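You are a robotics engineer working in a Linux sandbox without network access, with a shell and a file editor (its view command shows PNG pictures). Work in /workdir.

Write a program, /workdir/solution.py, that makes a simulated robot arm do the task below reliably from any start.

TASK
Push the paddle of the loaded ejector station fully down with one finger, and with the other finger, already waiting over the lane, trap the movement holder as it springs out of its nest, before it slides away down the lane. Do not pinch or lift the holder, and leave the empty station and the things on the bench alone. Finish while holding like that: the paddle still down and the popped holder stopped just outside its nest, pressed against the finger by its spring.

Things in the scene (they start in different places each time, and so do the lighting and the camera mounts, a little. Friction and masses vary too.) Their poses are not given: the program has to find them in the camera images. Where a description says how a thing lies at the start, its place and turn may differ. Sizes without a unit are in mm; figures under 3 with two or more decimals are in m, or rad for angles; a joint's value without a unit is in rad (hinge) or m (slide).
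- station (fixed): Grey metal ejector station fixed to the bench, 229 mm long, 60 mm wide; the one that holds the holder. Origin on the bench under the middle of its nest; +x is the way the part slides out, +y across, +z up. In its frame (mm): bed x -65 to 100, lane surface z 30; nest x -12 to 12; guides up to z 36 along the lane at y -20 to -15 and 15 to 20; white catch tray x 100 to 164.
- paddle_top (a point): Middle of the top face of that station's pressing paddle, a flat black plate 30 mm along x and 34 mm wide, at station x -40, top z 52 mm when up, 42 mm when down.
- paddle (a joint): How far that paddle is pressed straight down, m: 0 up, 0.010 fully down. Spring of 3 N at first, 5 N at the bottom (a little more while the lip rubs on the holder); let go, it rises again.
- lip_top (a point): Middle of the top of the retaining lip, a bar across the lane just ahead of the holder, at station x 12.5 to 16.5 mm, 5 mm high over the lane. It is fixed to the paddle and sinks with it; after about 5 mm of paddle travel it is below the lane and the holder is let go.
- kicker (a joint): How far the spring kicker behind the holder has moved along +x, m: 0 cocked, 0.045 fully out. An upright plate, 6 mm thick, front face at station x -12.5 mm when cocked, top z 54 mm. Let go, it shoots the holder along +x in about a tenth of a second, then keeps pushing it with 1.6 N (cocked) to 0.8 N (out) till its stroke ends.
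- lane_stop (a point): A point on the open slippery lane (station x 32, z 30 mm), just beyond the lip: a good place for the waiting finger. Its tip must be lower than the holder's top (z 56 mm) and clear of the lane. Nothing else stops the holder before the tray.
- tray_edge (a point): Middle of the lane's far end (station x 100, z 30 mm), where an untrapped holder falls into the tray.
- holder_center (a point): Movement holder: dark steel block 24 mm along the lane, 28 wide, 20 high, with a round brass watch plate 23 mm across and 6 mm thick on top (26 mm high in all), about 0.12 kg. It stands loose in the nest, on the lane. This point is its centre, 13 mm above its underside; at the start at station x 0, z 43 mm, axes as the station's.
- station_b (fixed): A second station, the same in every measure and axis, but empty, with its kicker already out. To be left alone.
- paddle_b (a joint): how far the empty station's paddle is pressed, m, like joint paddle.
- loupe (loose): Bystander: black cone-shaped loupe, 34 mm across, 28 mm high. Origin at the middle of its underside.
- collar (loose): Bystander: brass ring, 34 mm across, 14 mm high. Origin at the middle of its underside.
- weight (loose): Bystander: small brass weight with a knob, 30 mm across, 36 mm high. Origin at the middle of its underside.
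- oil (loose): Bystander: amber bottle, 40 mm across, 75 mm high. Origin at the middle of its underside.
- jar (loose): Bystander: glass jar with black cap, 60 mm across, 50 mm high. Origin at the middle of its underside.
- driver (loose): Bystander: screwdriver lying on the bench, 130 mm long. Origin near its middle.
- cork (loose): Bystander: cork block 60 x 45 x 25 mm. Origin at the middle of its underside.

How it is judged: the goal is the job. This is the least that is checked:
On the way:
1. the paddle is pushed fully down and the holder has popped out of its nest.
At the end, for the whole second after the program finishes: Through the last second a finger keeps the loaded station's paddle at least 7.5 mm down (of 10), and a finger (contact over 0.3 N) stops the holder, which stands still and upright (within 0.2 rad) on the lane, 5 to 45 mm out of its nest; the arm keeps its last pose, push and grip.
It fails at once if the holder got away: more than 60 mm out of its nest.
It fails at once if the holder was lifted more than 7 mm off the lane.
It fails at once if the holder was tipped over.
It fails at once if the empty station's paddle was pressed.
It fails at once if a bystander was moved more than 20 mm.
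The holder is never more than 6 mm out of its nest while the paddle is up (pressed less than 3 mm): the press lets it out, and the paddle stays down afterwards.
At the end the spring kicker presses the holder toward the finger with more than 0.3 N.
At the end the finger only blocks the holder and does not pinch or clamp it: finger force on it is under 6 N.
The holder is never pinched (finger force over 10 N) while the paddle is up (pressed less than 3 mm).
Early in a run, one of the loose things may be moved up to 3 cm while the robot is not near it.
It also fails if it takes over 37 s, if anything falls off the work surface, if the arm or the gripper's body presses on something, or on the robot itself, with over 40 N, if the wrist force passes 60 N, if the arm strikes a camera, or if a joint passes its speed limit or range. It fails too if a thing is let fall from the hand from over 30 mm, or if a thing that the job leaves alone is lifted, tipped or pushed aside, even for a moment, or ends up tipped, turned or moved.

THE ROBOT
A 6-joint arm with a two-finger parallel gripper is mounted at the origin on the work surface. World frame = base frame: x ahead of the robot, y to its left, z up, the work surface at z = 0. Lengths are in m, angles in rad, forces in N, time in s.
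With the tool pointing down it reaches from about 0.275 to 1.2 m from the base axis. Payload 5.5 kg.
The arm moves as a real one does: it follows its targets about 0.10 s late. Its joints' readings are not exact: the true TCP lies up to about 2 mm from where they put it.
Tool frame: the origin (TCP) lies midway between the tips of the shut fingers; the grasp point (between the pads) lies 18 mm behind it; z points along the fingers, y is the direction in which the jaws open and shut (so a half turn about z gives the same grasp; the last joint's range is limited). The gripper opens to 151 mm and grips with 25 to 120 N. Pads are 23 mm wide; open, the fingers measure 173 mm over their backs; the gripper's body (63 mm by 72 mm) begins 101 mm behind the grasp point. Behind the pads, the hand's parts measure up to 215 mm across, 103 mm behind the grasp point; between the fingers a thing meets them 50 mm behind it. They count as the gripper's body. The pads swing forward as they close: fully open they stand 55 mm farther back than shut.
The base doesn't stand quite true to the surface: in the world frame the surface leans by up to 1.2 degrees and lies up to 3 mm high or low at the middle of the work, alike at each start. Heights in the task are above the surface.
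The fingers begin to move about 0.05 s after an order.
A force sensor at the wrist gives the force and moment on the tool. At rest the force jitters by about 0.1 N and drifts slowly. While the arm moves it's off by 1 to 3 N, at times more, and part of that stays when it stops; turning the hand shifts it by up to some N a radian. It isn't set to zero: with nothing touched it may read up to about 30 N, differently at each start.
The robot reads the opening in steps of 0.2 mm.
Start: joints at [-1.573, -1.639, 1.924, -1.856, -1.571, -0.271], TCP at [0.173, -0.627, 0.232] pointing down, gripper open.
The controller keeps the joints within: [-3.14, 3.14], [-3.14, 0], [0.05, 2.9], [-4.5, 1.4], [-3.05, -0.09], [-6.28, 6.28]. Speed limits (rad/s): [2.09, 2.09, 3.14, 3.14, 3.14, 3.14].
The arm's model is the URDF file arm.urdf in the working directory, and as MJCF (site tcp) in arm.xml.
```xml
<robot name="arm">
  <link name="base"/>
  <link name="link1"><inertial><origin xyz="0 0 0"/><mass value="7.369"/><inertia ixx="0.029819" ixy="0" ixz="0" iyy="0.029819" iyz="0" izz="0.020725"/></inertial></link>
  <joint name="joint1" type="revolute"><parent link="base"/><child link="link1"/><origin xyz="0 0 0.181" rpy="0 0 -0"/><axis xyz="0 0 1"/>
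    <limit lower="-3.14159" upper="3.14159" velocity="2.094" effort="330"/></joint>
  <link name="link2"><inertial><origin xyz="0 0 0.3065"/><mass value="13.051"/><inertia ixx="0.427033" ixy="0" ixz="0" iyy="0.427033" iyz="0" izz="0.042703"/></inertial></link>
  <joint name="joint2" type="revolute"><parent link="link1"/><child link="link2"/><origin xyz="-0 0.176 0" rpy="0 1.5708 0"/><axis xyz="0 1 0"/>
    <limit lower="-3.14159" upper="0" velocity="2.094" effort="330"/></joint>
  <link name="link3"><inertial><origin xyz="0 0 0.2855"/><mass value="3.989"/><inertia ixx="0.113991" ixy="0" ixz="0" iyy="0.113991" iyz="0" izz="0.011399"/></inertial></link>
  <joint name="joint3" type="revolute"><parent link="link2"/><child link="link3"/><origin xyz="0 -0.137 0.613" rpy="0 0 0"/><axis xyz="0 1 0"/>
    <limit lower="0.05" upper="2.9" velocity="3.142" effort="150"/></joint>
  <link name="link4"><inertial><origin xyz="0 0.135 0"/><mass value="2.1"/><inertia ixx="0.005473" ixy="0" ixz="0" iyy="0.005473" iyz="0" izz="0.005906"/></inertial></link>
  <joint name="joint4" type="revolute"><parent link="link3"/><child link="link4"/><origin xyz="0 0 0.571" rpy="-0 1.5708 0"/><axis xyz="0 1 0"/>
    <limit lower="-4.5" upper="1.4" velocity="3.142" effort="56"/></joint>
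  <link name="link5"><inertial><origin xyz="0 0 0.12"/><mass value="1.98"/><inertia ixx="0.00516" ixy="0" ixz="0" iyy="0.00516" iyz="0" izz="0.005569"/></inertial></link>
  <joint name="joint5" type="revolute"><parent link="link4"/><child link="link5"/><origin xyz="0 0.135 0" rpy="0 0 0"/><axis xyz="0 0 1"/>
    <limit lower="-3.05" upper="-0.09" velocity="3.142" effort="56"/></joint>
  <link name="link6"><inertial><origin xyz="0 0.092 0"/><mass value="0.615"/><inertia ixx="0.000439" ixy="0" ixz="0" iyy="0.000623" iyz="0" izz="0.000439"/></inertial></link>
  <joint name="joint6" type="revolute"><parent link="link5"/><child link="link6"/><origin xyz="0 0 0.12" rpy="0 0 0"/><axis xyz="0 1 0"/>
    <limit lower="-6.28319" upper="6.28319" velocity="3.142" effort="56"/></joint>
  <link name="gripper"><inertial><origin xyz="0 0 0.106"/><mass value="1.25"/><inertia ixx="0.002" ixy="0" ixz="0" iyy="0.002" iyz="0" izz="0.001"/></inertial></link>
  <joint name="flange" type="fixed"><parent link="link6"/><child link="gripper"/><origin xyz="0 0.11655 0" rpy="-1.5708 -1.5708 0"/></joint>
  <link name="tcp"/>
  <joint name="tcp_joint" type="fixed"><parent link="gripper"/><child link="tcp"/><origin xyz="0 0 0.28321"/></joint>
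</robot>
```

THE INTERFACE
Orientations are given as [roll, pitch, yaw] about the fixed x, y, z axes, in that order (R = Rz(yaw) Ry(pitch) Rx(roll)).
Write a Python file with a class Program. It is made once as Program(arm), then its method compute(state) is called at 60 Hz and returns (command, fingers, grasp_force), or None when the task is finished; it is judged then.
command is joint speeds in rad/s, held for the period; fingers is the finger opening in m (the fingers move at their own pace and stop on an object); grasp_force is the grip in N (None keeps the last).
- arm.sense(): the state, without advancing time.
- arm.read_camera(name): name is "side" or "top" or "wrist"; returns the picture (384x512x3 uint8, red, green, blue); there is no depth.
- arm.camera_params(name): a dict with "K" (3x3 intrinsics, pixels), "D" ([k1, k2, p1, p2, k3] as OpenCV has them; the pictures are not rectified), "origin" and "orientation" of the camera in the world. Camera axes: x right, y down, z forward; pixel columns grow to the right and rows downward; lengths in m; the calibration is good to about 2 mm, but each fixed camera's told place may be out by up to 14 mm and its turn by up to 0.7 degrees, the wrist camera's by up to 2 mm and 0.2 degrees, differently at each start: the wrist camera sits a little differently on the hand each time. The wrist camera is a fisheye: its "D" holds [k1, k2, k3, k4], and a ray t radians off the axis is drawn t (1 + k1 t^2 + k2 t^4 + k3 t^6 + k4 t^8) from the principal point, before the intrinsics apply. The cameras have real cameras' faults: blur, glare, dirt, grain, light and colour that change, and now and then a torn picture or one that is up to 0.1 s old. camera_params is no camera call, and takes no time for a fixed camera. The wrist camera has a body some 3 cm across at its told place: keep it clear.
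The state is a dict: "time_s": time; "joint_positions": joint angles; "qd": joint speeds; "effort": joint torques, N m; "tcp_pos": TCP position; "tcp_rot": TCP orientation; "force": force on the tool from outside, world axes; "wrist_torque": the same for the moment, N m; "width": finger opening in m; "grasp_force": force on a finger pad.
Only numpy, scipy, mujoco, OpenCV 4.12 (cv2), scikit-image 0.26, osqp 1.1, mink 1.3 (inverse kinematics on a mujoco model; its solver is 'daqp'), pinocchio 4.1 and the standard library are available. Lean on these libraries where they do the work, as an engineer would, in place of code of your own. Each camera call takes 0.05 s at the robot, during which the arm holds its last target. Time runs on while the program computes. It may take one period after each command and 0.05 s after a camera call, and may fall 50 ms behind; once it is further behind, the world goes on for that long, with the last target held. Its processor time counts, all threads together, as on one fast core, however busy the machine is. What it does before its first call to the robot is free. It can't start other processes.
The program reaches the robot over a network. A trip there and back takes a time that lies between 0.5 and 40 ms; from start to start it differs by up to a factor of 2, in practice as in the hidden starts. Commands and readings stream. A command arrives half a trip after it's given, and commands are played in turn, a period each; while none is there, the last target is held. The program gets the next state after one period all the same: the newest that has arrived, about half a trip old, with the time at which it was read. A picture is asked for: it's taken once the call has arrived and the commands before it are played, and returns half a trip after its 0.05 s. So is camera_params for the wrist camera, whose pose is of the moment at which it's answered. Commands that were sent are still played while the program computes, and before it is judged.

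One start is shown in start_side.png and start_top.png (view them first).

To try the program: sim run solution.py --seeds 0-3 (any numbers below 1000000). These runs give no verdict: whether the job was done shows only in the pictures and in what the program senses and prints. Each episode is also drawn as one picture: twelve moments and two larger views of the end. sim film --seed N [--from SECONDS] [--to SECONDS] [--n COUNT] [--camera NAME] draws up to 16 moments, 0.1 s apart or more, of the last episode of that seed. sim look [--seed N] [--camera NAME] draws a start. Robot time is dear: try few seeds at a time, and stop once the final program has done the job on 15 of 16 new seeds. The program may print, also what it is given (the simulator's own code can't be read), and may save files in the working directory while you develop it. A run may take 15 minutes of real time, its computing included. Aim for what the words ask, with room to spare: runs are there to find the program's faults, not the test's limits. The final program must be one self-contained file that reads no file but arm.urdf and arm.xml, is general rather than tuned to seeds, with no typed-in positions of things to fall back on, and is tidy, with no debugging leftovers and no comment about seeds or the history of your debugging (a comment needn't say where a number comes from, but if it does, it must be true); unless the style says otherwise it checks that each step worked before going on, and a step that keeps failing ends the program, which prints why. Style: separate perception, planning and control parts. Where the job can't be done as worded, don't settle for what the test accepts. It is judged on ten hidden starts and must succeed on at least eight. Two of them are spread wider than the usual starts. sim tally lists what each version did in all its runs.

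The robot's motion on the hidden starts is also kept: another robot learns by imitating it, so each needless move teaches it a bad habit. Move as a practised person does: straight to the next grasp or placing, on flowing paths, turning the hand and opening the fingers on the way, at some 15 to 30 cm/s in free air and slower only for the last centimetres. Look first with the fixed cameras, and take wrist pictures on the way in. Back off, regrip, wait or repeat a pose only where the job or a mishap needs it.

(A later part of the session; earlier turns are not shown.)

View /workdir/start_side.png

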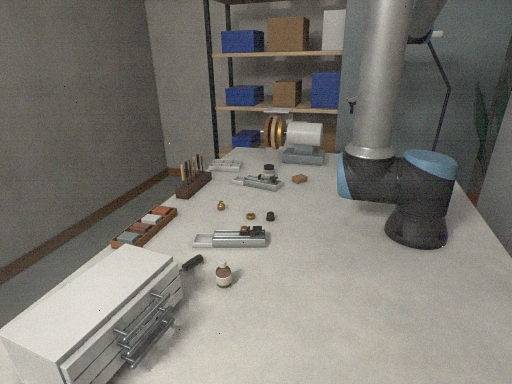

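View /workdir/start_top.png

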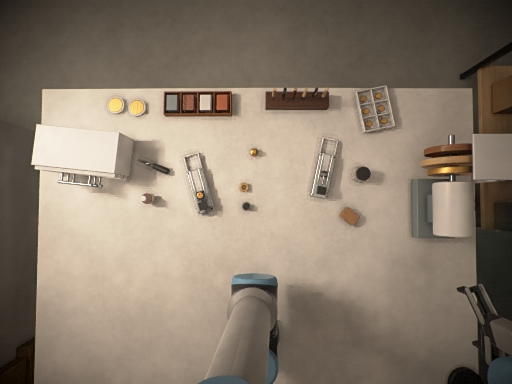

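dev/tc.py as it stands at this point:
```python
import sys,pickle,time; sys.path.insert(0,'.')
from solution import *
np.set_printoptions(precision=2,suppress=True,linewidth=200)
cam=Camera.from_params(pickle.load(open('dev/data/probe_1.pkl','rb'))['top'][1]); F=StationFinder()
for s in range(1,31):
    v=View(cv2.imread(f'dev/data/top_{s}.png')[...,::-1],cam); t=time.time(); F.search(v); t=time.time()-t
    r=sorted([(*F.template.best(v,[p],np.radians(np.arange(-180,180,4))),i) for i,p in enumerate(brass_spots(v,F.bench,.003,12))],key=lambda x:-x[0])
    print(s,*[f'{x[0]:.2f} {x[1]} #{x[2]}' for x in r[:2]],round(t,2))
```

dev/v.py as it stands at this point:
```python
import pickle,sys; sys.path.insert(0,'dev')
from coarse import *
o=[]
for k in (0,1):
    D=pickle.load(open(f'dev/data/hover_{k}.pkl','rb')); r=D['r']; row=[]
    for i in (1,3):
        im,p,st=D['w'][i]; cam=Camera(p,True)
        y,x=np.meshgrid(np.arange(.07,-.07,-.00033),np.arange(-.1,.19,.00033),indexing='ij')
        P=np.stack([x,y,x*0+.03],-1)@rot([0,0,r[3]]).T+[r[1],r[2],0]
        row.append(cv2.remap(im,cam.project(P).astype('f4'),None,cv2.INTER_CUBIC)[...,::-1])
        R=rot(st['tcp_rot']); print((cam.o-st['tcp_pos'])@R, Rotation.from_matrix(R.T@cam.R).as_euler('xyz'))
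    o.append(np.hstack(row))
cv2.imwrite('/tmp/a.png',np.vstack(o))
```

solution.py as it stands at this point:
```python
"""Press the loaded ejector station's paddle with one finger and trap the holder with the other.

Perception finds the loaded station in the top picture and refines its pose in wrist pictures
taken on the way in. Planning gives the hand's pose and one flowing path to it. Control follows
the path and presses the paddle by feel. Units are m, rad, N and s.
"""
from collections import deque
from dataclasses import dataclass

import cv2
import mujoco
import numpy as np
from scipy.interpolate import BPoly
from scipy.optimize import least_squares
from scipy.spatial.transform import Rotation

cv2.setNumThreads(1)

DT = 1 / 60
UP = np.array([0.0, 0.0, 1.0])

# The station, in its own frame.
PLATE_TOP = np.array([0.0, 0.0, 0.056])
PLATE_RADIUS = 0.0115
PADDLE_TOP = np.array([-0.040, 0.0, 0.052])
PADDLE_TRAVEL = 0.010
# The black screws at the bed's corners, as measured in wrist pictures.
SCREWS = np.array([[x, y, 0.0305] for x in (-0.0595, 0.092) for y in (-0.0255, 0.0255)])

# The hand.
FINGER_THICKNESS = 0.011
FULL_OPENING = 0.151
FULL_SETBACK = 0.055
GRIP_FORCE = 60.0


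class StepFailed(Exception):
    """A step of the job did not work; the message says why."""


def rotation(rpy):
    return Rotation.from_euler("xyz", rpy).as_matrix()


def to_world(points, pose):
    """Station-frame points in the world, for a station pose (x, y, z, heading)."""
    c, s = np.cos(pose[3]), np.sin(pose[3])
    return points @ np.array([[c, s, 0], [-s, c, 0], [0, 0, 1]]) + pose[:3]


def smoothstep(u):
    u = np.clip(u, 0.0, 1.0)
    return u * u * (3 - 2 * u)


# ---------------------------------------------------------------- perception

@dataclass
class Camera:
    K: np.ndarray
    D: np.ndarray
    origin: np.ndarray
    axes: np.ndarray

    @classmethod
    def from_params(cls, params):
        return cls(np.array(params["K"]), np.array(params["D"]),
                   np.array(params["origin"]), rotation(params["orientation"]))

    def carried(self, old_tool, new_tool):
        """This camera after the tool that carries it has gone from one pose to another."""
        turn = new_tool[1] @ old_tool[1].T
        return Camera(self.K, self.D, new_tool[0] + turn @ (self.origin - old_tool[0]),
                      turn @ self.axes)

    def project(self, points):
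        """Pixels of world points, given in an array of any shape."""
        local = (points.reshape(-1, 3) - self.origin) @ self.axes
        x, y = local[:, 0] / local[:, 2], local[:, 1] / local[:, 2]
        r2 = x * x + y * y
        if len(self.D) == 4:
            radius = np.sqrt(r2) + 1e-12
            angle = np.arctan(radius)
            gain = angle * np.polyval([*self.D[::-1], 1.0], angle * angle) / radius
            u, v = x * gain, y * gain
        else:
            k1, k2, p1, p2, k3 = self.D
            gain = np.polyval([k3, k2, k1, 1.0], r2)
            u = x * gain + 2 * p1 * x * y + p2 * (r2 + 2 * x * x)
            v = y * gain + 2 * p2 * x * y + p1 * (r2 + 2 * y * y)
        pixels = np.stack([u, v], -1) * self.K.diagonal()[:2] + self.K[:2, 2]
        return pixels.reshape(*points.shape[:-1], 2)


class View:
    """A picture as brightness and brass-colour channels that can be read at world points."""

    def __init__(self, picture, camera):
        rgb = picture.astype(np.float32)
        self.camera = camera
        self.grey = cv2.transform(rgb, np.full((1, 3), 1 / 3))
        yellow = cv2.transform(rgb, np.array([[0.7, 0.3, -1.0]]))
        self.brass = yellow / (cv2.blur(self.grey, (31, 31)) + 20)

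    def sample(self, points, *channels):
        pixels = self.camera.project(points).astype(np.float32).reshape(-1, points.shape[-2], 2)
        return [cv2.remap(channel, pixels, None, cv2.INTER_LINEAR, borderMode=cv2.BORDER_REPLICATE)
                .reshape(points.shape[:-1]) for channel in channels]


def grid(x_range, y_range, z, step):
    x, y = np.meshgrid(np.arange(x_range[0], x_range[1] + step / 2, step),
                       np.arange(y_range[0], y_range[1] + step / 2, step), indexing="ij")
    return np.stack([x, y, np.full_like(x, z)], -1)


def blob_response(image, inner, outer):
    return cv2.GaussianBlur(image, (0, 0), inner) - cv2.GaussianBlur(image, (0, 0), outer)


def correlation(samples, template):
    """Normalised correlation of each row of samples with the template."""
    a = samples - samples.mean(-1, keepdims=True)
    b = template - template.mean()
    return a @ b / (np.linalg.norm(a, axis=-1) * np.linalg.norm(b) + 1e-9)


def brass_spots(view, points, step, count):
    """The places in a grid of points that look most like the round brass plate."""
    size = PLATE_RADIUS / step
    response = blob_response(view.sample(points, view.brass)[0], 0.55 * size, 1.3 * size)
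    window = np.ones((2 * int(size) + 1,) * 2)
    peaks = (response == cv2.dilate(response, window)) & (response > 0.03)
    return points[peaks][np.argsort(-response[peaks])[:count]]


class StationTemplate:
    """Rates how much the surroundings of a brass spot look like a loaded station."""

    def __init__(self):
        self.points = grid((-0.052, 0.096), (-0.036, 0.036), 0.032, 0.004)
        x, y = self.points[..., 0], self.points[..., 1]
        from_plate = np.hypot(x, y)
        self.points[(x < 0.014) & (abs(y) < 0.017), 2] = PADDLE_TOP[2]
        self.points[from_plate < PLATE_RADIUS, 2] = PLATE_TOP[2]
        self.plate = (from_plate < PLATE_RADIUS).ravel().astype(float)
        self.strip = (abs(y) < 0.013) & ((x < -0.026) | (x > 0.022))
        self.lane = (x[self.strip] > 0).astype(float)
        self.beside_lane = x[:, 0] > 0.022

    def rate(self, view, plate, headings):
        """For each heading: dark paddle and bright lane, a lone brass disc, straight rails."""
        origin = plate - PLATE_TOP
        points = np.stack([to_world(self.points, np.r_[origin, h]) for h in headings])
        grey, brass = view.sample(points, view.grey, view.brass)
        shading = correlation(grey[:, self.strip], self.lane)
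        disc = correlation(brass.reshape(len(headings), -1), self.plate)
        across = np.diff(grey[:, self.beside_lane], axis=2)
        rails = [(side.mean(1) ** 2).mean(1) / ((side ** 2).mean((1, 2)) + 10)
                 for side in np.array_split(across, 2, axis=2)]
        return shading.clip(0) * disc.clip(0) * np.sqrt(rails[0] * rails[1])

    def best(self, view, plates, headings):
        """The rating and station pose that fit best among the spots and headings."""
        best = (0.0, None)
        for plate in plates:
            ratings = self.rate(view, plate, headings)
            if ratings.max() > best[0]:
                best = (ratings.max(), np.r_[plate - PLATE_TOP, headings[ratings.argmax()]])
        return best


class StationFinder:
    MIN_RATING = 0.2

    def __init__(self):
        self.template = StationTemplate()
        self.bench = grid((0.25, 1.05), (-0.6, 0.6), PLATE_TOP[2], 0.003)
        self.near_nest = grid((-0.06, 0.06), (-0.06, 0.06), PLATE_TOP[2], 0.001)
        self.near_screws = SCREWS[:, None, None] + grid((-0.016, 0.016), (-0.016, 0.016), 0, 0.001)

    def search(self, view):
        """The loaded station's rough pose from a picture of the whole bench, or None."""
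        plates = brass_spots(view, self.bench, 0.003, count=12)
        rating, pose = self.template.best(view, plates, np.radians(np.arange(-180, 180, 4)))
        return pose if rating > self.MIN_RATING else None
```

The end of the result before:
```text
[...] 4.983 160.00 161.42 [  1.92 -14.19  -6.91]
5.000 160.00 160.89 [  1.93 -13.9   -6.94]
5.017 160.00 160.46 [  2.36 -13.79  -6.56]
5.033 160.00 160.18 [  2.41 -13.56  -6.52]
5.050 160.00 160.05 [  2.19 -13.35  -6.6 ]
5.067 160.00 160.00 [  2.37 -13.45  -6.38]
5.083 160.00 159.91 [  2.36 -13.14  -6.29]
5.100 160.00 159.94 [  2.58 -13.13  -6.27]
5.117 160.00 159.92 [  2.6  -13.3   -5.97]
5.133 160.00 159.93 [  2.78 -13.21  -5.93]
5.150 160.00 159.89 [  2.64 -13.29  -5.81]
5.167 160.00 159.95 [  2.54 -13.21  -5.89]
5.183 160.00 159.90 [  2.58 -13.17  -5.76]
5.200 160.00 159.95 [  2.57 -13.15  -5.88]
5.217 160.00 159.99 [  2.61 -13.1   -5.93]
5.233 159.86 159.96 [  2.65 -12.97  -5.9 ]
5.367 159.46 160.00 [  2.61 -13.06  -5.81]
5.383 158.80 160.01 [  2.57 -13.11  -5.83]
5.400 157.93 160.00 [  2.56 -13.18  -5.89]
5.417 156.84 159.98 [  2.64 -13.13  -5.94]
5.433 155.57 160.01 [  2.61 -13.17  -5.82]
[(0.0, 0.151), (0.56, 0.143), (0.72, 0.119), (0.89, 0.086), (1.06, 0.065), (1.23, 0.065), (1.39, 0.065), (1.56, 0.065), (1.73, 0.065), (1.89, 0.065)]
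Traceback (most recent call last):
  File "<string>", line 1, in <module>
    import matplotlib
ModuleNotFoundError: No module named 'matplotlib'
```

```bash
cd /workdir; python - <<'E'
s=open('solution.py').read()
s=s.replace('''        self.grey = cv2.transform(rgb, np.full((1, 3), 1 / 3))
        yellow = cv2.transform(rgb, np.array([[0.7, 0.3, -1.0]]))
        self.brass = yellow / (cv2.blur(self.grey, (31, 31)) + 20)
''','''        grey = cv2.transform(rgb, np.full((1, 3), 1 / 3))
        light = cv2.blur(grey, (61, 61)) + 10
        self.grey = grey / light
        self.brass = cv2.transform(rgb, np.array([[0.7, 0.3, -1.0]])) / light
''')
s=s.replace('''        shading = correlation(grey[:, self.strip], self.lane)
''','''        strip = grey[:, self.strip]
        shading = correlation(strip, self.lane) * strip[:, self.lane > 0].mean(1).clip(0, 0.8) / 0.8
''').replace("+ 10)\n                 for side","+ 5e-4)\n                 for side")
s=s.replace("self.near_screws = SCREWS[:, None, None] + grid((-0.016, 0.016), (-0.016, 0.016), 0, 0.001)",
"""self.around_screw = grid((-0.014, 0.014), (-0.014, 0.014), 0.0, 0.0005)
        self.screw_reach = np.linalg.norm(self.around_screw, axis=-1) < 0.006""")
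s+='''
    def refine(self, view, guess):
        """The station's pose from a close picture, fitted to its plate and screws, or None."""
        plates = brass_spots(view, to_world(self.near_nest, guess), 0.001, count=3)
        rating, rough = self.template.best(view, plates, guess[3] + np.radians(np.arange(-8, 9)))
        if rating < self.MIN_RATING:
            return None
        screws = self.screws_near(view, rough)
        marks = np.array([PLATE_TOP] + [mark for mark, _ in screws])
        seen = np.array([to_world(PLATE_TOP, rough)] + [place for _, place in screws])
        pixels = view.camera.project(seen)

        def residuals(pose):
            misses = (view.camera.project(to_world(marks, pose)) - pixels) / 0.4
            return np.r_[misses.ravel(), (pose[2:] - rough[2:]) / [0.02, 0.05]]

        return least_squares(residuals, rough, loss="soft_l1", x_scale=[1, 1, 1, 10]).x

    def screws_near(self, view, pose):
        """Pairs of a screw's station-frame place and the world point at which it shows."""
        found = []
        for screw in SCREWS:
            points = to_world(screw + self.around_screw, pose)
            patch = cv2.GaussianBlur(np.log(view.sample(points, view.grey)[0] + 0.1), (0, 0), 4)
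            xx, yy, xy = (cv2.Sobel(patch, -1, *order) for order in ((2, 0), (0, 2), (1, 1)))
            pit = ((xx + yy) / 2 - np.hypot((xx - yy) / 2, xy)) * self.screw_reach
            if pit.max() > 0.01:
                found.append((screw, points[np.unravel_index(pit.argmax(), pit.shape)]))
        return found
'''
open('solution.py','w').write(s)
E
python dev/tc.py | awk '{print $1,$2,$(NF-7),$(NF-6),$(NF-5)}' | paste - - -
cat > dev/tf.py <<'E'
import sys,pickle,time; sys.path.insert(0,'.')
from solution import *
np.set_printoptions(precision=2,suppress=True,linewidth=200)
F=StationFinder()
for k in (0,1):
    D=pickle.load(open(f'dev/data/hover_{k}.pkl','rb')); g=F.search(View(D['top'][0],Camera.from_params(D['top'][1]))); print(g*1000)
    for im,p,st in D['w']:
        t=time.time(); v=View(im,Camera.from_params(p)); r=F.refine(v,g); t=time.time()-t
        print(r*1000,round(t,3),F.template.rate(v,to_world(PLATE_TOP,r),[r[3]]),np.array([to_world(w-r[:3],np.r_[0,0,0,-r[3]])[:2] for m,w in F.screws_near(v,r)]).ravel()*1000)
E
python dev/tf.py
```

```text
1 0.65 0.16 [ 0.93	2 0.61 0.13 [ 0.85	3 0.65 0.30 [ 0.96
4 0.55 0.31 [ 0.92	5 0.47 0.22 [ 0.93	6 0.61 0.22 [ 0.93
7 0.66 0.17 [ 0.94	8 0.47 0.22 [ 0.93	9 0.58 0.32 [ 0.94
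10 0.65 0.17 [ 0.69	11 0.45 0.41 [ 0.93	12 0.69 0.11 [ 0.9
13 0.57 0.15 [ 0.92	14 0.60 0.20 [ 0.93	15 0.63 0.18 [ 0.91
16 0.52 0.12 [ 0.86	17 0.60 0.13 [ 0.87	18 0.64 0.15 [ 0.93
19 0.58 0.10 [ 0.86	20 0.61 [ 0.94 -0.25	21 0.69 #2 0.28 [0.68
22 0.66 0.14 [ 0.94	23 0.54 0.20 [ 0.93	24 0.72 0.20 [ 0.93
25 0.59 0.19 [ 0.96	26 0.55 0.25 [ 0.93	27 0.58 0.16 [ 0.95
28 0.56 0.18 [ 0.92	29 0.56 0.18 [ 0.95	30 0.63 0.23 [ 0.92
[ 514.   -264.      0.    418.88]
[ 525.41 -284.87    0.66  405.29] 0.025 [0.66] [-58.5 -27.  -59.5  26.5  91.5 -27.   91.5  26. ]
[ 525.14 -284.08   -1.2   401.32] 0.018 [0.72] [-59.  -24.5 -60.   25.   92.  -28.   91.5  26.5]
[ 524.56 -282.61   -2.42  406.03] 0.019 [0.67] [-59.5 -25.5 -60.   26.5  92.  -24.5  92.5  25. ]
[ 524.6  -282.69   -2.04  406.34] 0.018 [0.65] [-59.5 -25.5 -60.   26.5  92.  -25.   92.   25. ]
[ 526.    261.      0.   -349.07]
[ 514.1   255.43    4.3  -366.77] 0.015 [0.58] [-59.5 -26.  -59.   25.   92.  -24.5  92.5  24.5]
[ 513.38  255.99    2.06 -369.42] 0.015 [0.57] [-59.  -25.5 -60.   25.   92.5 -25.   92.   24.5]
[ 513.48  255.8     2.43 -370.47] 0.015 [0.55] [-59.5 -25.  -59.   24.5  93.  -25.   92.   24.5]
[ 514.31  255.87   -1.2  -369.77] 0.013 [0.54] [-61.  -25.  -57.   20.5  92.  -24.5  92.5  25. ]
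```

```bash
cd /workdir; python - <<'E'
s=open('solution.py').read()
s=s.replace('''        grey = cv2.transform(rgb, np.full((1, 3), 1 / 3))
        light = cv2.blur(grey, (61, 61)) + 10
        self.grey = grey / light
''','''        self.grey = cv2.transform(rgb, np.full((1, 3), 1 / 3))
        light = cv2.blur(self.grey, (31, 31)) + 20
''')
s=s.replace('''        strip = grey[:, self.strip]
        shading = correlation(strip, self.lane) * strip[:, self.lane > 0].mean(1).clip(0, 0.8) / 0.8
''','''        shading = correlation(grey[:, self.strip], self.lane)
''').replace("+ 5e-4)","+ 10)").replace("[0] + 0.1)","[0] + 20)").replace("(0.25, 1.05)","(0.25, 0.88)").replace('soft_l1','cauchy')
s+='''

# ---------------------------------------------------------------- planning

PRESS_FACE_X = -0.036           # inner face of the finger on the paddle, station x
STOP_FACE_X = 0.032             # inner face of the finger over the lane
OPENING = STOP_FACE_X - PRESS_FACE_X
HAND_TILT = np.radians(2.5)     # lowers the waiting finger to meet the holder at mid height
HOVER = 0.008                   # pressing tip above the paddle where the approach ends
CRUISE_SPEED = 0.28
TOUCH_SPEED = 0.02


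def tip_setback(opening):
    """How far the fingertips stand behind the TCP; they swing on a circle."""
    link = ((FULL_OPENING / 2) ** 2 + FULL_SETBACK ** 2) / (2 * FULL_SETBACK)
    return link - np.sqrt(link ** 2 - (opening / 2) ** 2)


def hover_pose(station, axes_now):
    """The tool pose with one fingertip just above the paddle and the other over the lane."""
    tilted = rotation([0, HAND_TILT, station[3]])
    options = [tilted @ rotation([np.pi, 0, turn]) for turn in (-np.pi / 2, np.pi / 2)]
    axes = max(options, key=lambda option: option[:, 0] @ axes_now[:, 0])
    tip = to_world(np.array([PRESS_FACE_X, 0, PADDLE_TOP[2] + HOVER]), station)
    return tip + tilted @ [OPENING / 2, 0, -tip_setback(OPENING)], axes


class Approach:
    """One flowing path: across the bench, clear of the base, then curving straight down."""
    DROP = 0.085                # length of the vertical end
    BEND = 0.09                 # size of the curve that leads into it
    BASE_CLEARANCE = 0.48

    def __init__(self, start, goal):
        self.start, self.goal = start, goal
        points = self.route(start[0], goal[0])
        lengths = np.r_[0, np.cumsum(np.linalg.norm(np.diff(points, axis=0), axis=1))]
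        self.points = points
        self.lengths = lengths
        self.turn = Rotation.from_matrix(goal[1] @ start[1].T).as_rotvec()

    def route(self, start, goal):
        top = goal + self.DROP * UP
        corner = top + self.BEND * UP
        middle = (start + corner) / 2
        middle[:2] *= max(1.0, self.BASE_CLEARANCE / np.linalg.norm(middle[:2]))
        lead_in = corner + self.BEND * (middle - corner) / np.linalg.norm(middle - corner)
        u = np.linspace(0, 1, 200)
        pieces = ([start, middle, lead_in], [lead_in, corner, top], [top, goal])
        return np.vstack([BPoly(np.array(piece)[:, None], [0, 1])(u) for piece in pieces])

    def poses(self):
        """A tool pose for each period, gathering speed and easing off to the touch speed."""
        total, travelled, elapsed = self.lengths[-1], 0.0, 0.0
        while travelled < total:
            elapsed += DT
            left = total - travelled
            speed = min(CRUISE_SPEED * smoothstep(elapsed / 0.6),
                        np.sqrt(TOUCH_SPEED ** 2 + 2 * 0.15 * left))
            travelled += speed * DT
            position = np.array([np.interp(travelled, self.lengths, c) for c in self.points.T])
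            share = smoothstep(travelled / (total - self.DROP - self.BEND))
            yield position, Rotation.from_rotvec(share * self.turn).as_matrix() @ self.start[1]


class Correction:
    """Eases a shift and turn into a path, so that a new estimate causes no jerk."""
    TIME_CONSTANT = 0.07

    def __init__(self):
        self.wanted = np.zeros(6)
        self.stages = np.zeros((2, 6))

    def aim(self, planned, better):
        turn = Rotation.from_matrix(better[1] @ planned[1].T).as_rotvec()
        self.wanted = np.r_[better[0] - planned[0], turn]

    def apply(self, pose):
        gain = DT / self.TIME_CONSTANT
        self.stages[0] += gain * (self.wanted - self.stages[0])
        self.stages[1] += gain * (self.stages[0] - self.stages[1])
        shift, turn = np.split(self.stages[1], 2)
        return pose[0] + shift, Rotation.from_rotvec(turn).as_matrix() @ pose[1]


# ---------------------------------------------------------------- control

class Servo:
    """Turns tool poses into joint speeds, and keeps the joint target that these add up to."""
    SPEED_LIMITS = 0.8 * np.array([2.09, 2.09, 3.14, 3.14, 3.14, 3.14])

    def __init__(self):
        self.model = mujoco.MjModel.from_xml_path("arm.xml")
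        self.data = mujoco.MjData(self.model)
        self.site = self.model.site("tcp").id
        self.target = None

    def tool_pose(self, joints):
        self.data.qpos[:] = joints
        mujoco.mj_kinematics(self.model, self.data)
        mujoco.mj_comPos(self.model, self.data)
        return (self.data.site_xpos[self.site].copy(),
                self.data.site_xmat[self.site].reshape(3, 3).copy())

    def towards(self, pose):
        joints, jacobian = self.target.copy(), np.zeros((6, 6))
        for _ in range(2):
            position, axes = self.tool_pose(joints)
            mujoco.mj_jacSite(self.model, self.data, jacobian[:3], jacobian[3:], self.site)
            turn = Rotation.from_matrix(pose[1] @ axes.T).as_rotvec()
            joints += np.linalg.solve(jacobian, np.r_[pose[0] - position, turn])
        speeds = (np.clip(joints, *self.model.jnt_range.T) - self.target) / DT
        speeds /= max(1.0, np.max(np.abs(speeds) / self.SPEED_LIMITS))
        self.target += speeds * DT
        return speeds
'''
open('solution.py','w').write(s)
E
python dev/tc.py | awk '{print $1,$2,$(NF-7),$(NF-6),$(NF-5)}' | paste - - -; python dev/tf.py
cat > dev/exp.py <<'E'
exec(open('solution.py').read())
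import pickle,os
class Program:
    def __init__(s,arm): s.arm=arm; s.sv=Servo(); s.F=StationFinder(); s.g=s.run(); s.log=[]
    def compute(s,st):
        s.st=st; v=next(s.g,None)
        if v is None: return None
        s.log.append((st,s.sv.tool_pose(s.sv.target)[0])); return v,OPENING,GRIP_FORCE
    def run(s):
        a=s.arm; sv=s.sv; sv.target=s.st['joint_positions'].copy(); start=sv.tool_pose(sv.target)
        wc=Camera.from_params(a.camera_params('wrist')); im=a.read_camera('top'); tc=Camera.from_params(a.camera_params('top'))
        g=s.F.search(View(im,tc)); print(g); D={'w':[],'wc':vars(wc),'start':start,'g':g}
        ap=Approach(start,hover_pose(g,start[1])); co=Correction(); hs=[.125,.075,.04]
        for p in ap.poses():
            p=co.apply(p); yield sv.towards(p)
            if hs and p[0][2]-ap.goal[0][2]<hs[0]:
                hs.pop(0); s0=a.sense(); im=a.read_camera('wrist'); s1=a.sense(); D['w'].append((im,s0,s1,p))
                r=s.F.refine(View(im,wc.carried(start,sv.tool_pose(s1['joint_positions']-.05*s1['qd']))),g); print(np.round(r*1000,1))
                g=r; co.aim(ap.goal,hover_pose(g,start[1]))
        D['n']=len(s.log); f0=None
        for i in range(500):
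            p=(p[0]-UP*DT*(.02 if i<8 else .006),p[1]); yield sv.towards(p)
            if i==20: f0=np.mean([l[0]['force'][2] for l in s.log[-6:]])
            if f0 is not None and s.st['force'][2]-f0>9: break
        for i in range(50): yield np.zeros(6)
        D['end']=(a.read_camera('wrist'),a.sense()); D['log']=s.log
        pickle.dump(D,open('dev/data/exp_%d.pkl'%len([f for f in os.listdir('dev/data') if 'exp' in f]),'wb'))
E
sim run dev/exp.py --seeds 1-2; python -c "
import pickle,numpy as np
np.set_printoptions(precision=2,suppress=True)
D=pickle.load(open('dev/data/exp_0.pkl','rb'))
for st,p in D['log'][D['n']-20::3]: print(f\"{st['time_s']:.2f} {p[2]*1e3:.2f} {st['tcp_pos'][2]*1e3:.2f}\",st['force'],st['width'],round(st['grasp_force'],1))"
```

```text
1 0.66 0.12 [ 0.82	2 0.63 #0 0.09 [0.86	3 0.66 #0 0.13 [0.88
4 0.53 [ 0.7 -0.04	5 0.57 0.15 [ 0.83	6 0.62 #0 0.11 [0.84
7 0.66 0.14 [ 0.7	8 0.48 0.11 [ 0.85	9 0.59 0.14 [ 0.87
10 0.66 0.15 [ 0.69	11 0.55 0.12 [ 0.57	12 0.69 [ 0.82 -0.48
13 0.58 0.14 [ 0.68	14 0.61 #0 0.15 [0.7	15 0.63 0.08 [ 0.83
16 0.52 0.11 [ 0.62	17 0.65 0.15 [ 0.65	18 0.67 0.16 [ 0.88
19 0.58 #0 0.09 [0.84	20 0.63 #0 0.10 [0.87	21 0.70 #0 0.25 [0.68
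22 0.67 0.14 [ 0.72	23 0.54 0.14 [ 0.51	24 0.76 #0 0.09 [0.86
25 0.60 0.11 [ 0.84	26 0.57 0.11 [ 0.86	27 0.58 0.09 [ 0.87
28 0.58 0.16 [ 0.82	29 0.59 0.11 [ 0.72	30 0.63 0.11 [ 0.82
[ 514.   -264.      0.    418.88]
[ 525.28 -284.49    0.14  406.13] 0.017 [0.67] [-58.5 -27.5 -59.5  26.5  91.5 -27.5  92.   25.5]
[ 525.07 -283.71   -1.63  407.16] 0.012 [0.7] [-59.  -24.5 -60.   25.5  92.  -29.   92.   25.5]
[ 524.56 -282.6    -2.27  404.75] 0.014 [0.66] [-59.5 -25.5 -60.   26.   92.  -24.5  92.   25. ]
[ 524.41 -282.71   -1.88  406.  ] 0.014 [0.64] [-59.5 -25.5 -59.5  26.5  92.  -25.   92.   25. ]
[ 526.    261.      0.   -349.07]
[ 514.14  255.04    4.26 -368.83] 0.015 [0.59] [-60.  -25.5 -59.   25.5  92.  -24.   92.5  25. ]
[ 513.38  255.78    1.85 -369.26] 0.013 [0.58] [-59.  -25.  -60.   25.5  92.5 -25.   92.   25. ]
[ 513.33  255.5     2.22 -375.45] 0.015 [0.53] [-59.5 -25.  -59.   24.5  93.5 -24.   92.   25.5]
[ 513.31  255.6     1.6  -375.93] 0.015 [0.53] [-59.5 -25.5 -56.5  20.5  92.  -24.   92.5  25. ]
seed 1: ran (8.68 s, 0.07 s of it while the program computed)
  peaks (forces smoothed over 0.04 s; joint_speed as a share of its limit): {'wrist_N': 25.53, 'joint_speed': 0.25}
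  printed:
    [ 0.514      -0.264       0.          0.41887902]
    [ 526.3 -283.9   -1.7  393. ]
    [ 525.4 -284.3   -2.1  399.4]
    [ 525.2 -283.6   -2.4  404.8]
seed 2: ran (10.61 s, 0.07 s of it while the program computed)
  peaks (forces smoothed over 0.04 s; joint_speed as a share of its limit): {'wrist_N': 27.15, 'joint_speed': 0.31}
  printed:
    [ 0.526       0.258       0.         -0.34906585]
    [ 514.5  256.7    1.  -369.6]
    [ 5.137e+02  2.555e+02 -4.000e-01 -3.694e+02]
    [ 513.6  255.     1.7 -368.4]
seed 1 drawn, picture: /workdir/pics/film_6_1.png
seed 2 drawn, picture: /workdir/pics/film_6_2.png
2 run
3.45 61.93 73.27 [  2.48 -13.23  -5.68] 0.067936 0.0
3.50 58.72 68.92 [  2.11 -13.22  -7.25] 0.067936 0.0
3.55 55.89 64.99 [  2.32 -12.93  -7.45] 0.067936 0.0
3.60 53.45 61.44 [  2.68 -13.64  -7.78] 0.067936 0.0
3.65 51.40 58.26 [  2.61 -13.39  -7.71] 0.067936 0.0
3.70 49.73 55.51 [  2.41 -13.71  -7.57] 0.067936 0.0
3.75 48.45 53.15 [  3.72 -13.03  -6.77] 0.067936 0.0
3.80 47.76 51.15 [  3.1  -13.27  -6.66] 0.067936 0.0
3.85 46.76 49.56 [  2.77 -13.02  -7.41] 0.067936 0.0
3.90 45.76 48.50 [  2.03 -13.3   -6.38] 0.067936 0.0
3.95 45.46 47.53 [  2.02 -13.53  -7.  ] 0.067936 0.0
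4.00 45.16 46.59 [  2.27 -13.29  -6.84] 0.067936 0.0
4.05 44.86 45.86 [  2.44 -12.9   -6.48] 0.067936 0.0
4.10 44.56 45.44 [  2.37 -13.08  -6.73] 0.067936 0.0
4.15 44.26 45.09 [  2.7  -13.37  -6.38] 0.067936 0.0
4.20 43.96 44.80 [  2.52 -13.51  -6.41] 0.067936 0.0
4.25 43.66 44.51 [  2.53 -13.63  -6.59] 0.067936 0.0
4.30 43.36 44.20 [  2.64 -13.19  -6.38] 0.067936 0.0
4.35 43.06 43.93 [  2.37 -13.24  -6.22] 0.067936 0.0
4.40 42.76 43.62 [  2.21 -13.19  -6.2 ] 0.067936 0.0
4.45 42.46 43.33 [  2.22 -13.5   -6.39] 0.067936 0.0
4.50 42.16 43.00 [  2.48 -13.41  -6.22] 0.067936 0.0
4.55 41.86 42.73 [  2.81 -13.42  -6.35] 0.067936 0.0
4.60 41.56 42.42 [  2.68 -13.58  -6.22] 0.067936 0.0
4.65 41.26 42.12 [  2.67 -13.82  -6.19] 0.067936 0.0
4.70 40.96 41.83 [  2.5  -13.67  -6.2 ] 0.067936 0.2
4.75 40.66 41.58 [  1.73 -12.4   -3.37] 0.067936 1.4
4.80 40.36 41.30 [  1.64 -12.38  -3.28] 0.067936 1.4
4.85 40.06 40.96 [  1.81 -12.42  -3.14] 0.067936 1.4
4.90 39.76 40.70 [  1.46 -12.49  -3.07] 0.067936 1.4
4.95 39.46 40.41 [  1.29 -12.89  -3.26] 0.067936 1.5
5.00 39.16 40.15 [  1.17 -12.9   -2.97] 0.067936 1.5
5.05 38.86 39.77 [  1.08 -12.54  -3.08] 0.067936 1.5
5.10 38.56 39.52 [  1.38 -12.23  -3.07] 0.067936 1.5
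5.15 38.26 39.20 [  1.39 -12.36  -2.61] 0.067936 1.6
5.20 37.96 38.90 [  1.19 -12.16  -2.63] 0.067936 1.6
5.25 37.66 38.61 [  1.17 -11.87  -3.1 ] 0.067936 1.6
5.30 37.36 38.29 [  1.05 -12.29  -2.58] 0.067936 1.7
5.35 37.06 38.01 [  0.98 -12.42  -2.56] 0.067936 1.7
5.40 36.76 37.69 [  0.91 -12.35  -2.63] 0.067936 1.7
5.45 36.46 37.41 [  0.97 -12.35  -2.5 ] 0.067936 1.8
5.50 36.16 37.13 [  0.76 -12.46  -2.43] 0.067936 1.8
5.55 35.86 36.81 [  1.13 -12.26  -2.28] 0.067936 1.8
5.60 35.56 36.47 [  0.56 -12.02  -2.71] 0.067936 1.7
5.65 35.26 36.31 [ -2.18 -13.66  -2.27] 0.067936 1.8
5.70 34.96 36.01 [  2.17 -10.97  -1.45] 0.067936 2.5
5.75 34.66 35.72 [  2.38 -10.51  -1.35] 0.067936 2.4
5.80 34.36 35.43 [  2.36 -11.05  -1.25] 0.067936 2.5
5.85 34.06 35.10 [  2.18 -11.05  -1.3 ] 0.067936 2.5
5.90 33.76 34.84 [  1.86 -10.77  -1.29] 0.067936 2.5
5.95 33.46 34.52 [  1.67 -10.7   -1.34] 0.067936 2.5
6.00 33.16 34.22 [  1.36 -11.18  -0.94] 0.067936 2.5
6.05 32.86 33.88 [  2.07 -11.09  -0.83] 0.067936 2.6
6.10 32.56 33.60 [  1.86 -10.63  -0.96] 0.067936 2.6
6.15 32.26 33.30 [  1.87 -10.65  -1.2 ] 0.067936 2.6
6.20 31.96 33.02 [  1.45 -10.49  -1.  ] 0.067936 2.6
6.25 31.66 32.71 [  1.55 -10.4   -0.75] 0.067936 2.6
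6.30 31.36 32.38 [  1.5  -10.6   -1.19] 0.067936 2.7
6.35 31.06 32.10 [  1.15 -10.71  -1.22] 0.067936 2.7
6.40 30.76 31.81 [  1.26 -10.32  -0.64] 0.067936 2.7
6.45 30.56 31.54 [-0.01 -9.15  4.67] 0.06811199999999999 5.6
6.50 30.56 31.40 [-2.16 -6.87 11.28] 0.06811199999999999 8.8
6.55 30.56 31.29 [-3.74 -4.8  16.09] 0.06811199999999999 11.2
6.60 30.56 31.30 [-4.2  -4.33 16.84] 0.06811199999999999 11.6
6.65 30.56 31.27 [-4.31 -4.34 16.81] 0.06811199999999999 11.5
6.70 30.56 31.30 [-4.32 -4.48 16.61] 0.06811199999999999 11.4
6.75 30.56 31.30 [-4.21 -4.38 16.56] 0.06811199999999999 11.4
6.80 30.56 31.27 [-4.24 -4.43 16.36] 0.06811199999999999 11.4
6.85 30.56 31.29 [-4.21 -4.44 16.49] 0.06811199999999999 11.4
6.90 30.56 31.33 [-4.25 -4.46 16.43] 0.06811199999999999 11.4
6.95 30.56 31.32 [-4.19 -4.41 16.4 ] 0.06811199999999999 11.4
7.00 30.56 31.31 [-4.21 -4.44 16.42] 0.06811199999999999 11.4
7.05 30.56 31.29 [-4.16 -4.52 16.39] 0.06811199999999999 11.4
7.10 30.56 31.30 [-4.19 -4.49 16.44] 0.06811199999999999 11.4
7.15 30.56 31.33 [-4.18 -4.49 16.5 ] 0.06811199999999999 11.4
7.20 30.56 31.31 [-4.23 -4.53 16.44] 0.06811199999999999 11.4
7.25 30.56 31.32 [-4.27 -4.46 16.47] 0.06811199999999999 11.4
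```

View /workdir/pics/film_6_1.png

```bash
cd /workdir; python -c "
import pickle,numpy as np,cv2
np.set_printoptions(precision=2,suppress=True)
o=[]
for k in (0,1):
  D=pickle.load(open(f'dev/data/exp_{k}.pkl','rb'))
  o.append(np.hstack([cv2.resize(w[0][140:240,190:310,::-1],None,fx=4,fy=4,interpolation=cv2.INTER_CUBIC) for w in D['w']+[D['end']]]))
  for im,s0,s1,p in D['w']: print(s0['time_s'],s1['time_s'],s0['tcp_pos']*1e3,s1['tcp_pos']*1e3,p[0]*1e3)
cv2.imwrite('/tmp/a.png',np.vstack(o))
L=D['log']
for (a,_),(b,p) in zip(L[D['n']-95:D['n']:2],L[D['n']-94:D['n']:2]): print(round(b['time_s'],2),round(p[2]*1e3),round(np.linalg.norm(b['tcp_pos']-a['tcp_pos'])/(b['time_s']-a['time_s']+1e-9),3),b['force'][2].round(1),round(b['grasp_force'],2))
for st,p in D['log'][D['n']::8]: print(f\"{st['time_s']:.2f} {p[2]*1e3:.2f} {st['tcp_pos'][2]*1e3:.2f}\",st['force'],st['width'],round(st['grasp_force'],1))"
```

View /tmp/a.png

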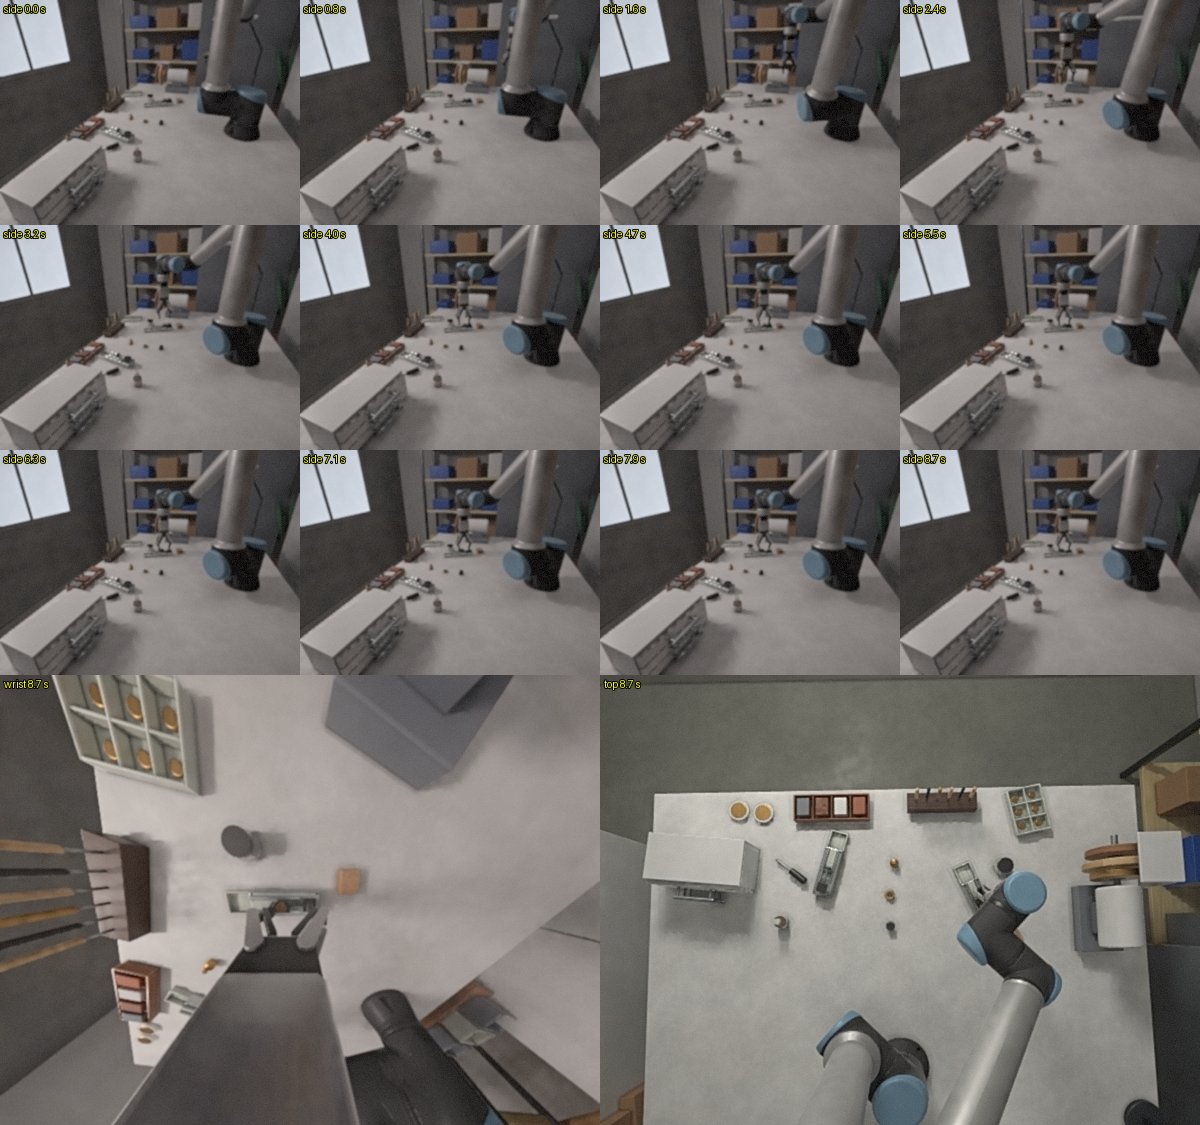

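```text
2.3833 2.4667 [ 500.67 -277.32  195.81] [ 506.21 -271.13  181.24] [ 508.44 -268.59  173.26]
2.7333 2.8167 [ 519.82 -278.97  146.76] [ 522.45 -282.32  132.68] [ 523.38 -283.57  125.71]
3.0833 3.1667 [ 523.48 -284.94  105.09] [ 523.36 -285.12   94.83] [ 523.29 -285.12   89.52]
4.05 4.1417 [520.51 241.16 197.48] [522.22 250.44 181.58] [522.75 253.83 173.59]
4.4417 4.5333 [515.24 257.49 144.57] [513.2  257.6  130.07] [512.75 257.57 123.49]
4.7833 4.875 [512.19 256.86 106.37] [511.69 256.53  94.86] [511.56 256.44  89.6 ]
3.63 225 0.28 -20.5 0.0
3.67 224 0.271 -19.8 0.0
3.7 222 0.267 -20.0 0.0
3.73 220 0.265 -20.6 0.0
3.77 216 0.258 -20.4 0.0
3.8 213 0.253 -18.1 0.0
3.83 208 0.248 -18.3 0.0
3.87 203 0.242 -18.3 0.0
3.9 198 0.235 -18.7 0.0
3.93 192 0.23 -18.9 0.0
3.97 186 0.227 -20.2 0.0
4.0 180 0.221 -20.3 0.0
4.03 174 0.216 -21.2 0.0
4.16 168 0.195 -23.9 0.0
4.19 162 0.089 -23.2 0.0
4.22 156 0.052 -20.6 0.0
4.26 150 0.073 -17.8 0.0
4.29 145 0.118 -18.8 0.0
4.33 139 0.156 -19.8 0.0
4.36 134 0.174 -21.2 0.0
4.39 129 0.177 -21.3 0.0
4.42 123 0.173 -21.7 0.0
4.55 118 0.154 -24.3 0.0
4.58 113 0.073 -23.4 0.0
4.62 109 0.037 -20.0 0.0
4.65 104 0.056 -17.6 0.0
4.68 100 0.1 -17.5 0.0
4.72 95 0.124 -18.4 0.0
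4.75 92 0.132 -20.5 0.0
4.78 88 0.133 -21.1 0.0
4.91 85 0.074 -23.9 0.0
4.94 82 0.039 -22.6 0.0
4.97 79 0.033 -20.5 0.0
5.01 76 0.052 -20.7 0.0
5.04 73 0.072 -20.5 0.0
5.08 71 0.08 -21.5 0.0
5.11 68 0.088 -22.1 0.0
5.14 66 0.084 -21.3 0.0
5.17 64 0.08 -21.7 0.0
5.21 62 0.078 -22.3 0.0
5.24 60 0.075 -21.4 0.0
5.28 58 0.071 -20.8 0.0
5.31 57 0.067 -22.6 0.0
5.34 56 0.063 -21.4 0.0
5.38 54 0.057 -21.6 0.0
5.41 53 0.049 -21.2 0.0
5.44 53 0.046 -20.9 0.0
5.47 52.19 56.29 [ -0.88  -6.22 -21.39] 0.067936 0.0
5.61 49.76 52.43 [ -1.15  -5.41 -20.7 ] 0.067936 0.0
5.74 48.96 50.12 [ -0.51  -6.25 -20.78] 0.067936 0.0
5.88 48.16 49.07 [ -0.82  -6.32 -20.46] 0.067936 0.0
6.01 47.36 48.29 [ -1.07  -5.77 -20.73] 0.067936 0.0
6.14 46.56 47.48 [ -1.    -5.69 -20.78] 0.067936 0.0
6.28 45.76 46.67 [ -0.62  -6.35 -20.92] 0.067936 0.0
6.41 44.96 45.87 [ -0.78  -6.09 -21.04] 0.067936 0.0
6.54 44.16 45.06 [ -0.61  -6.12 -20.89] 0.067936 0.0
6.67 43.36 44.33 [ -2.32  -6.16 -18.39] 0.067936 1.3
6.81 42.56 43.54 [ -1.49  -6.06 -17.79] 0.067936 1.4
6.94 41.76 42.73 [ -2.14  -5.89 -17.67] 0.067936 1.5
7.08 40.96 41.95 [ -2.48  -6.14 -17.73] 0.067936 1.6
7.21 40.16 41.17 [ -2.88  -5.92 -17.15] 0.067936 1.7
7.34 39.36 40.32 [ -3.55  -5.88 -17.37] 0.067936 1.7
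7.47 38.56 39.55 [ -3.17  -5.99 -17.35] 0.067936 1.7
7.61 37.76 38.91 [ -2.11  -7.14 -15.75] 0.067936 2.4
7.74 36.96 38.09 [ -2.04  -7.18 -16.39] 0.067936 2.4
7.88 36.16 37.31 [ -2.36  -7.24 -15.98] 0.067936 2.5
8.01 35.36 36.54 [ -2.16  -7.09 -15.47] 0.067936 2.6
8.14 34.56 35.72 [ -2.44  -6.92 -15.27] 0.067936 2.6
8.28 33.76 34.92 [ -2.8   -7.04 -15.52] 0.067936 2.7
8.41 33.36 34.31 [-7.35 -8.28 -2.73] 0.06811199999999999 9.0
8.54 33.36 34.19 [-10.87  -9.43   4.31] 0.06811199999999999 12.5
8.68 33.36 34.18 [-10.78  -9.46   4.01] 0.06811199999999999 12.5
8.81 33.36 34.15 [-10.73  -9.64   3.92] 0.06811199999999999 12.4
8.94 33.36 34.16 [-10.81  -9.52   3.87] 0.06811199999999999 12.4
9.07 33.36 34.19 [-10.86  -9.49   3.94] 0.06811199999999999 12.4
```

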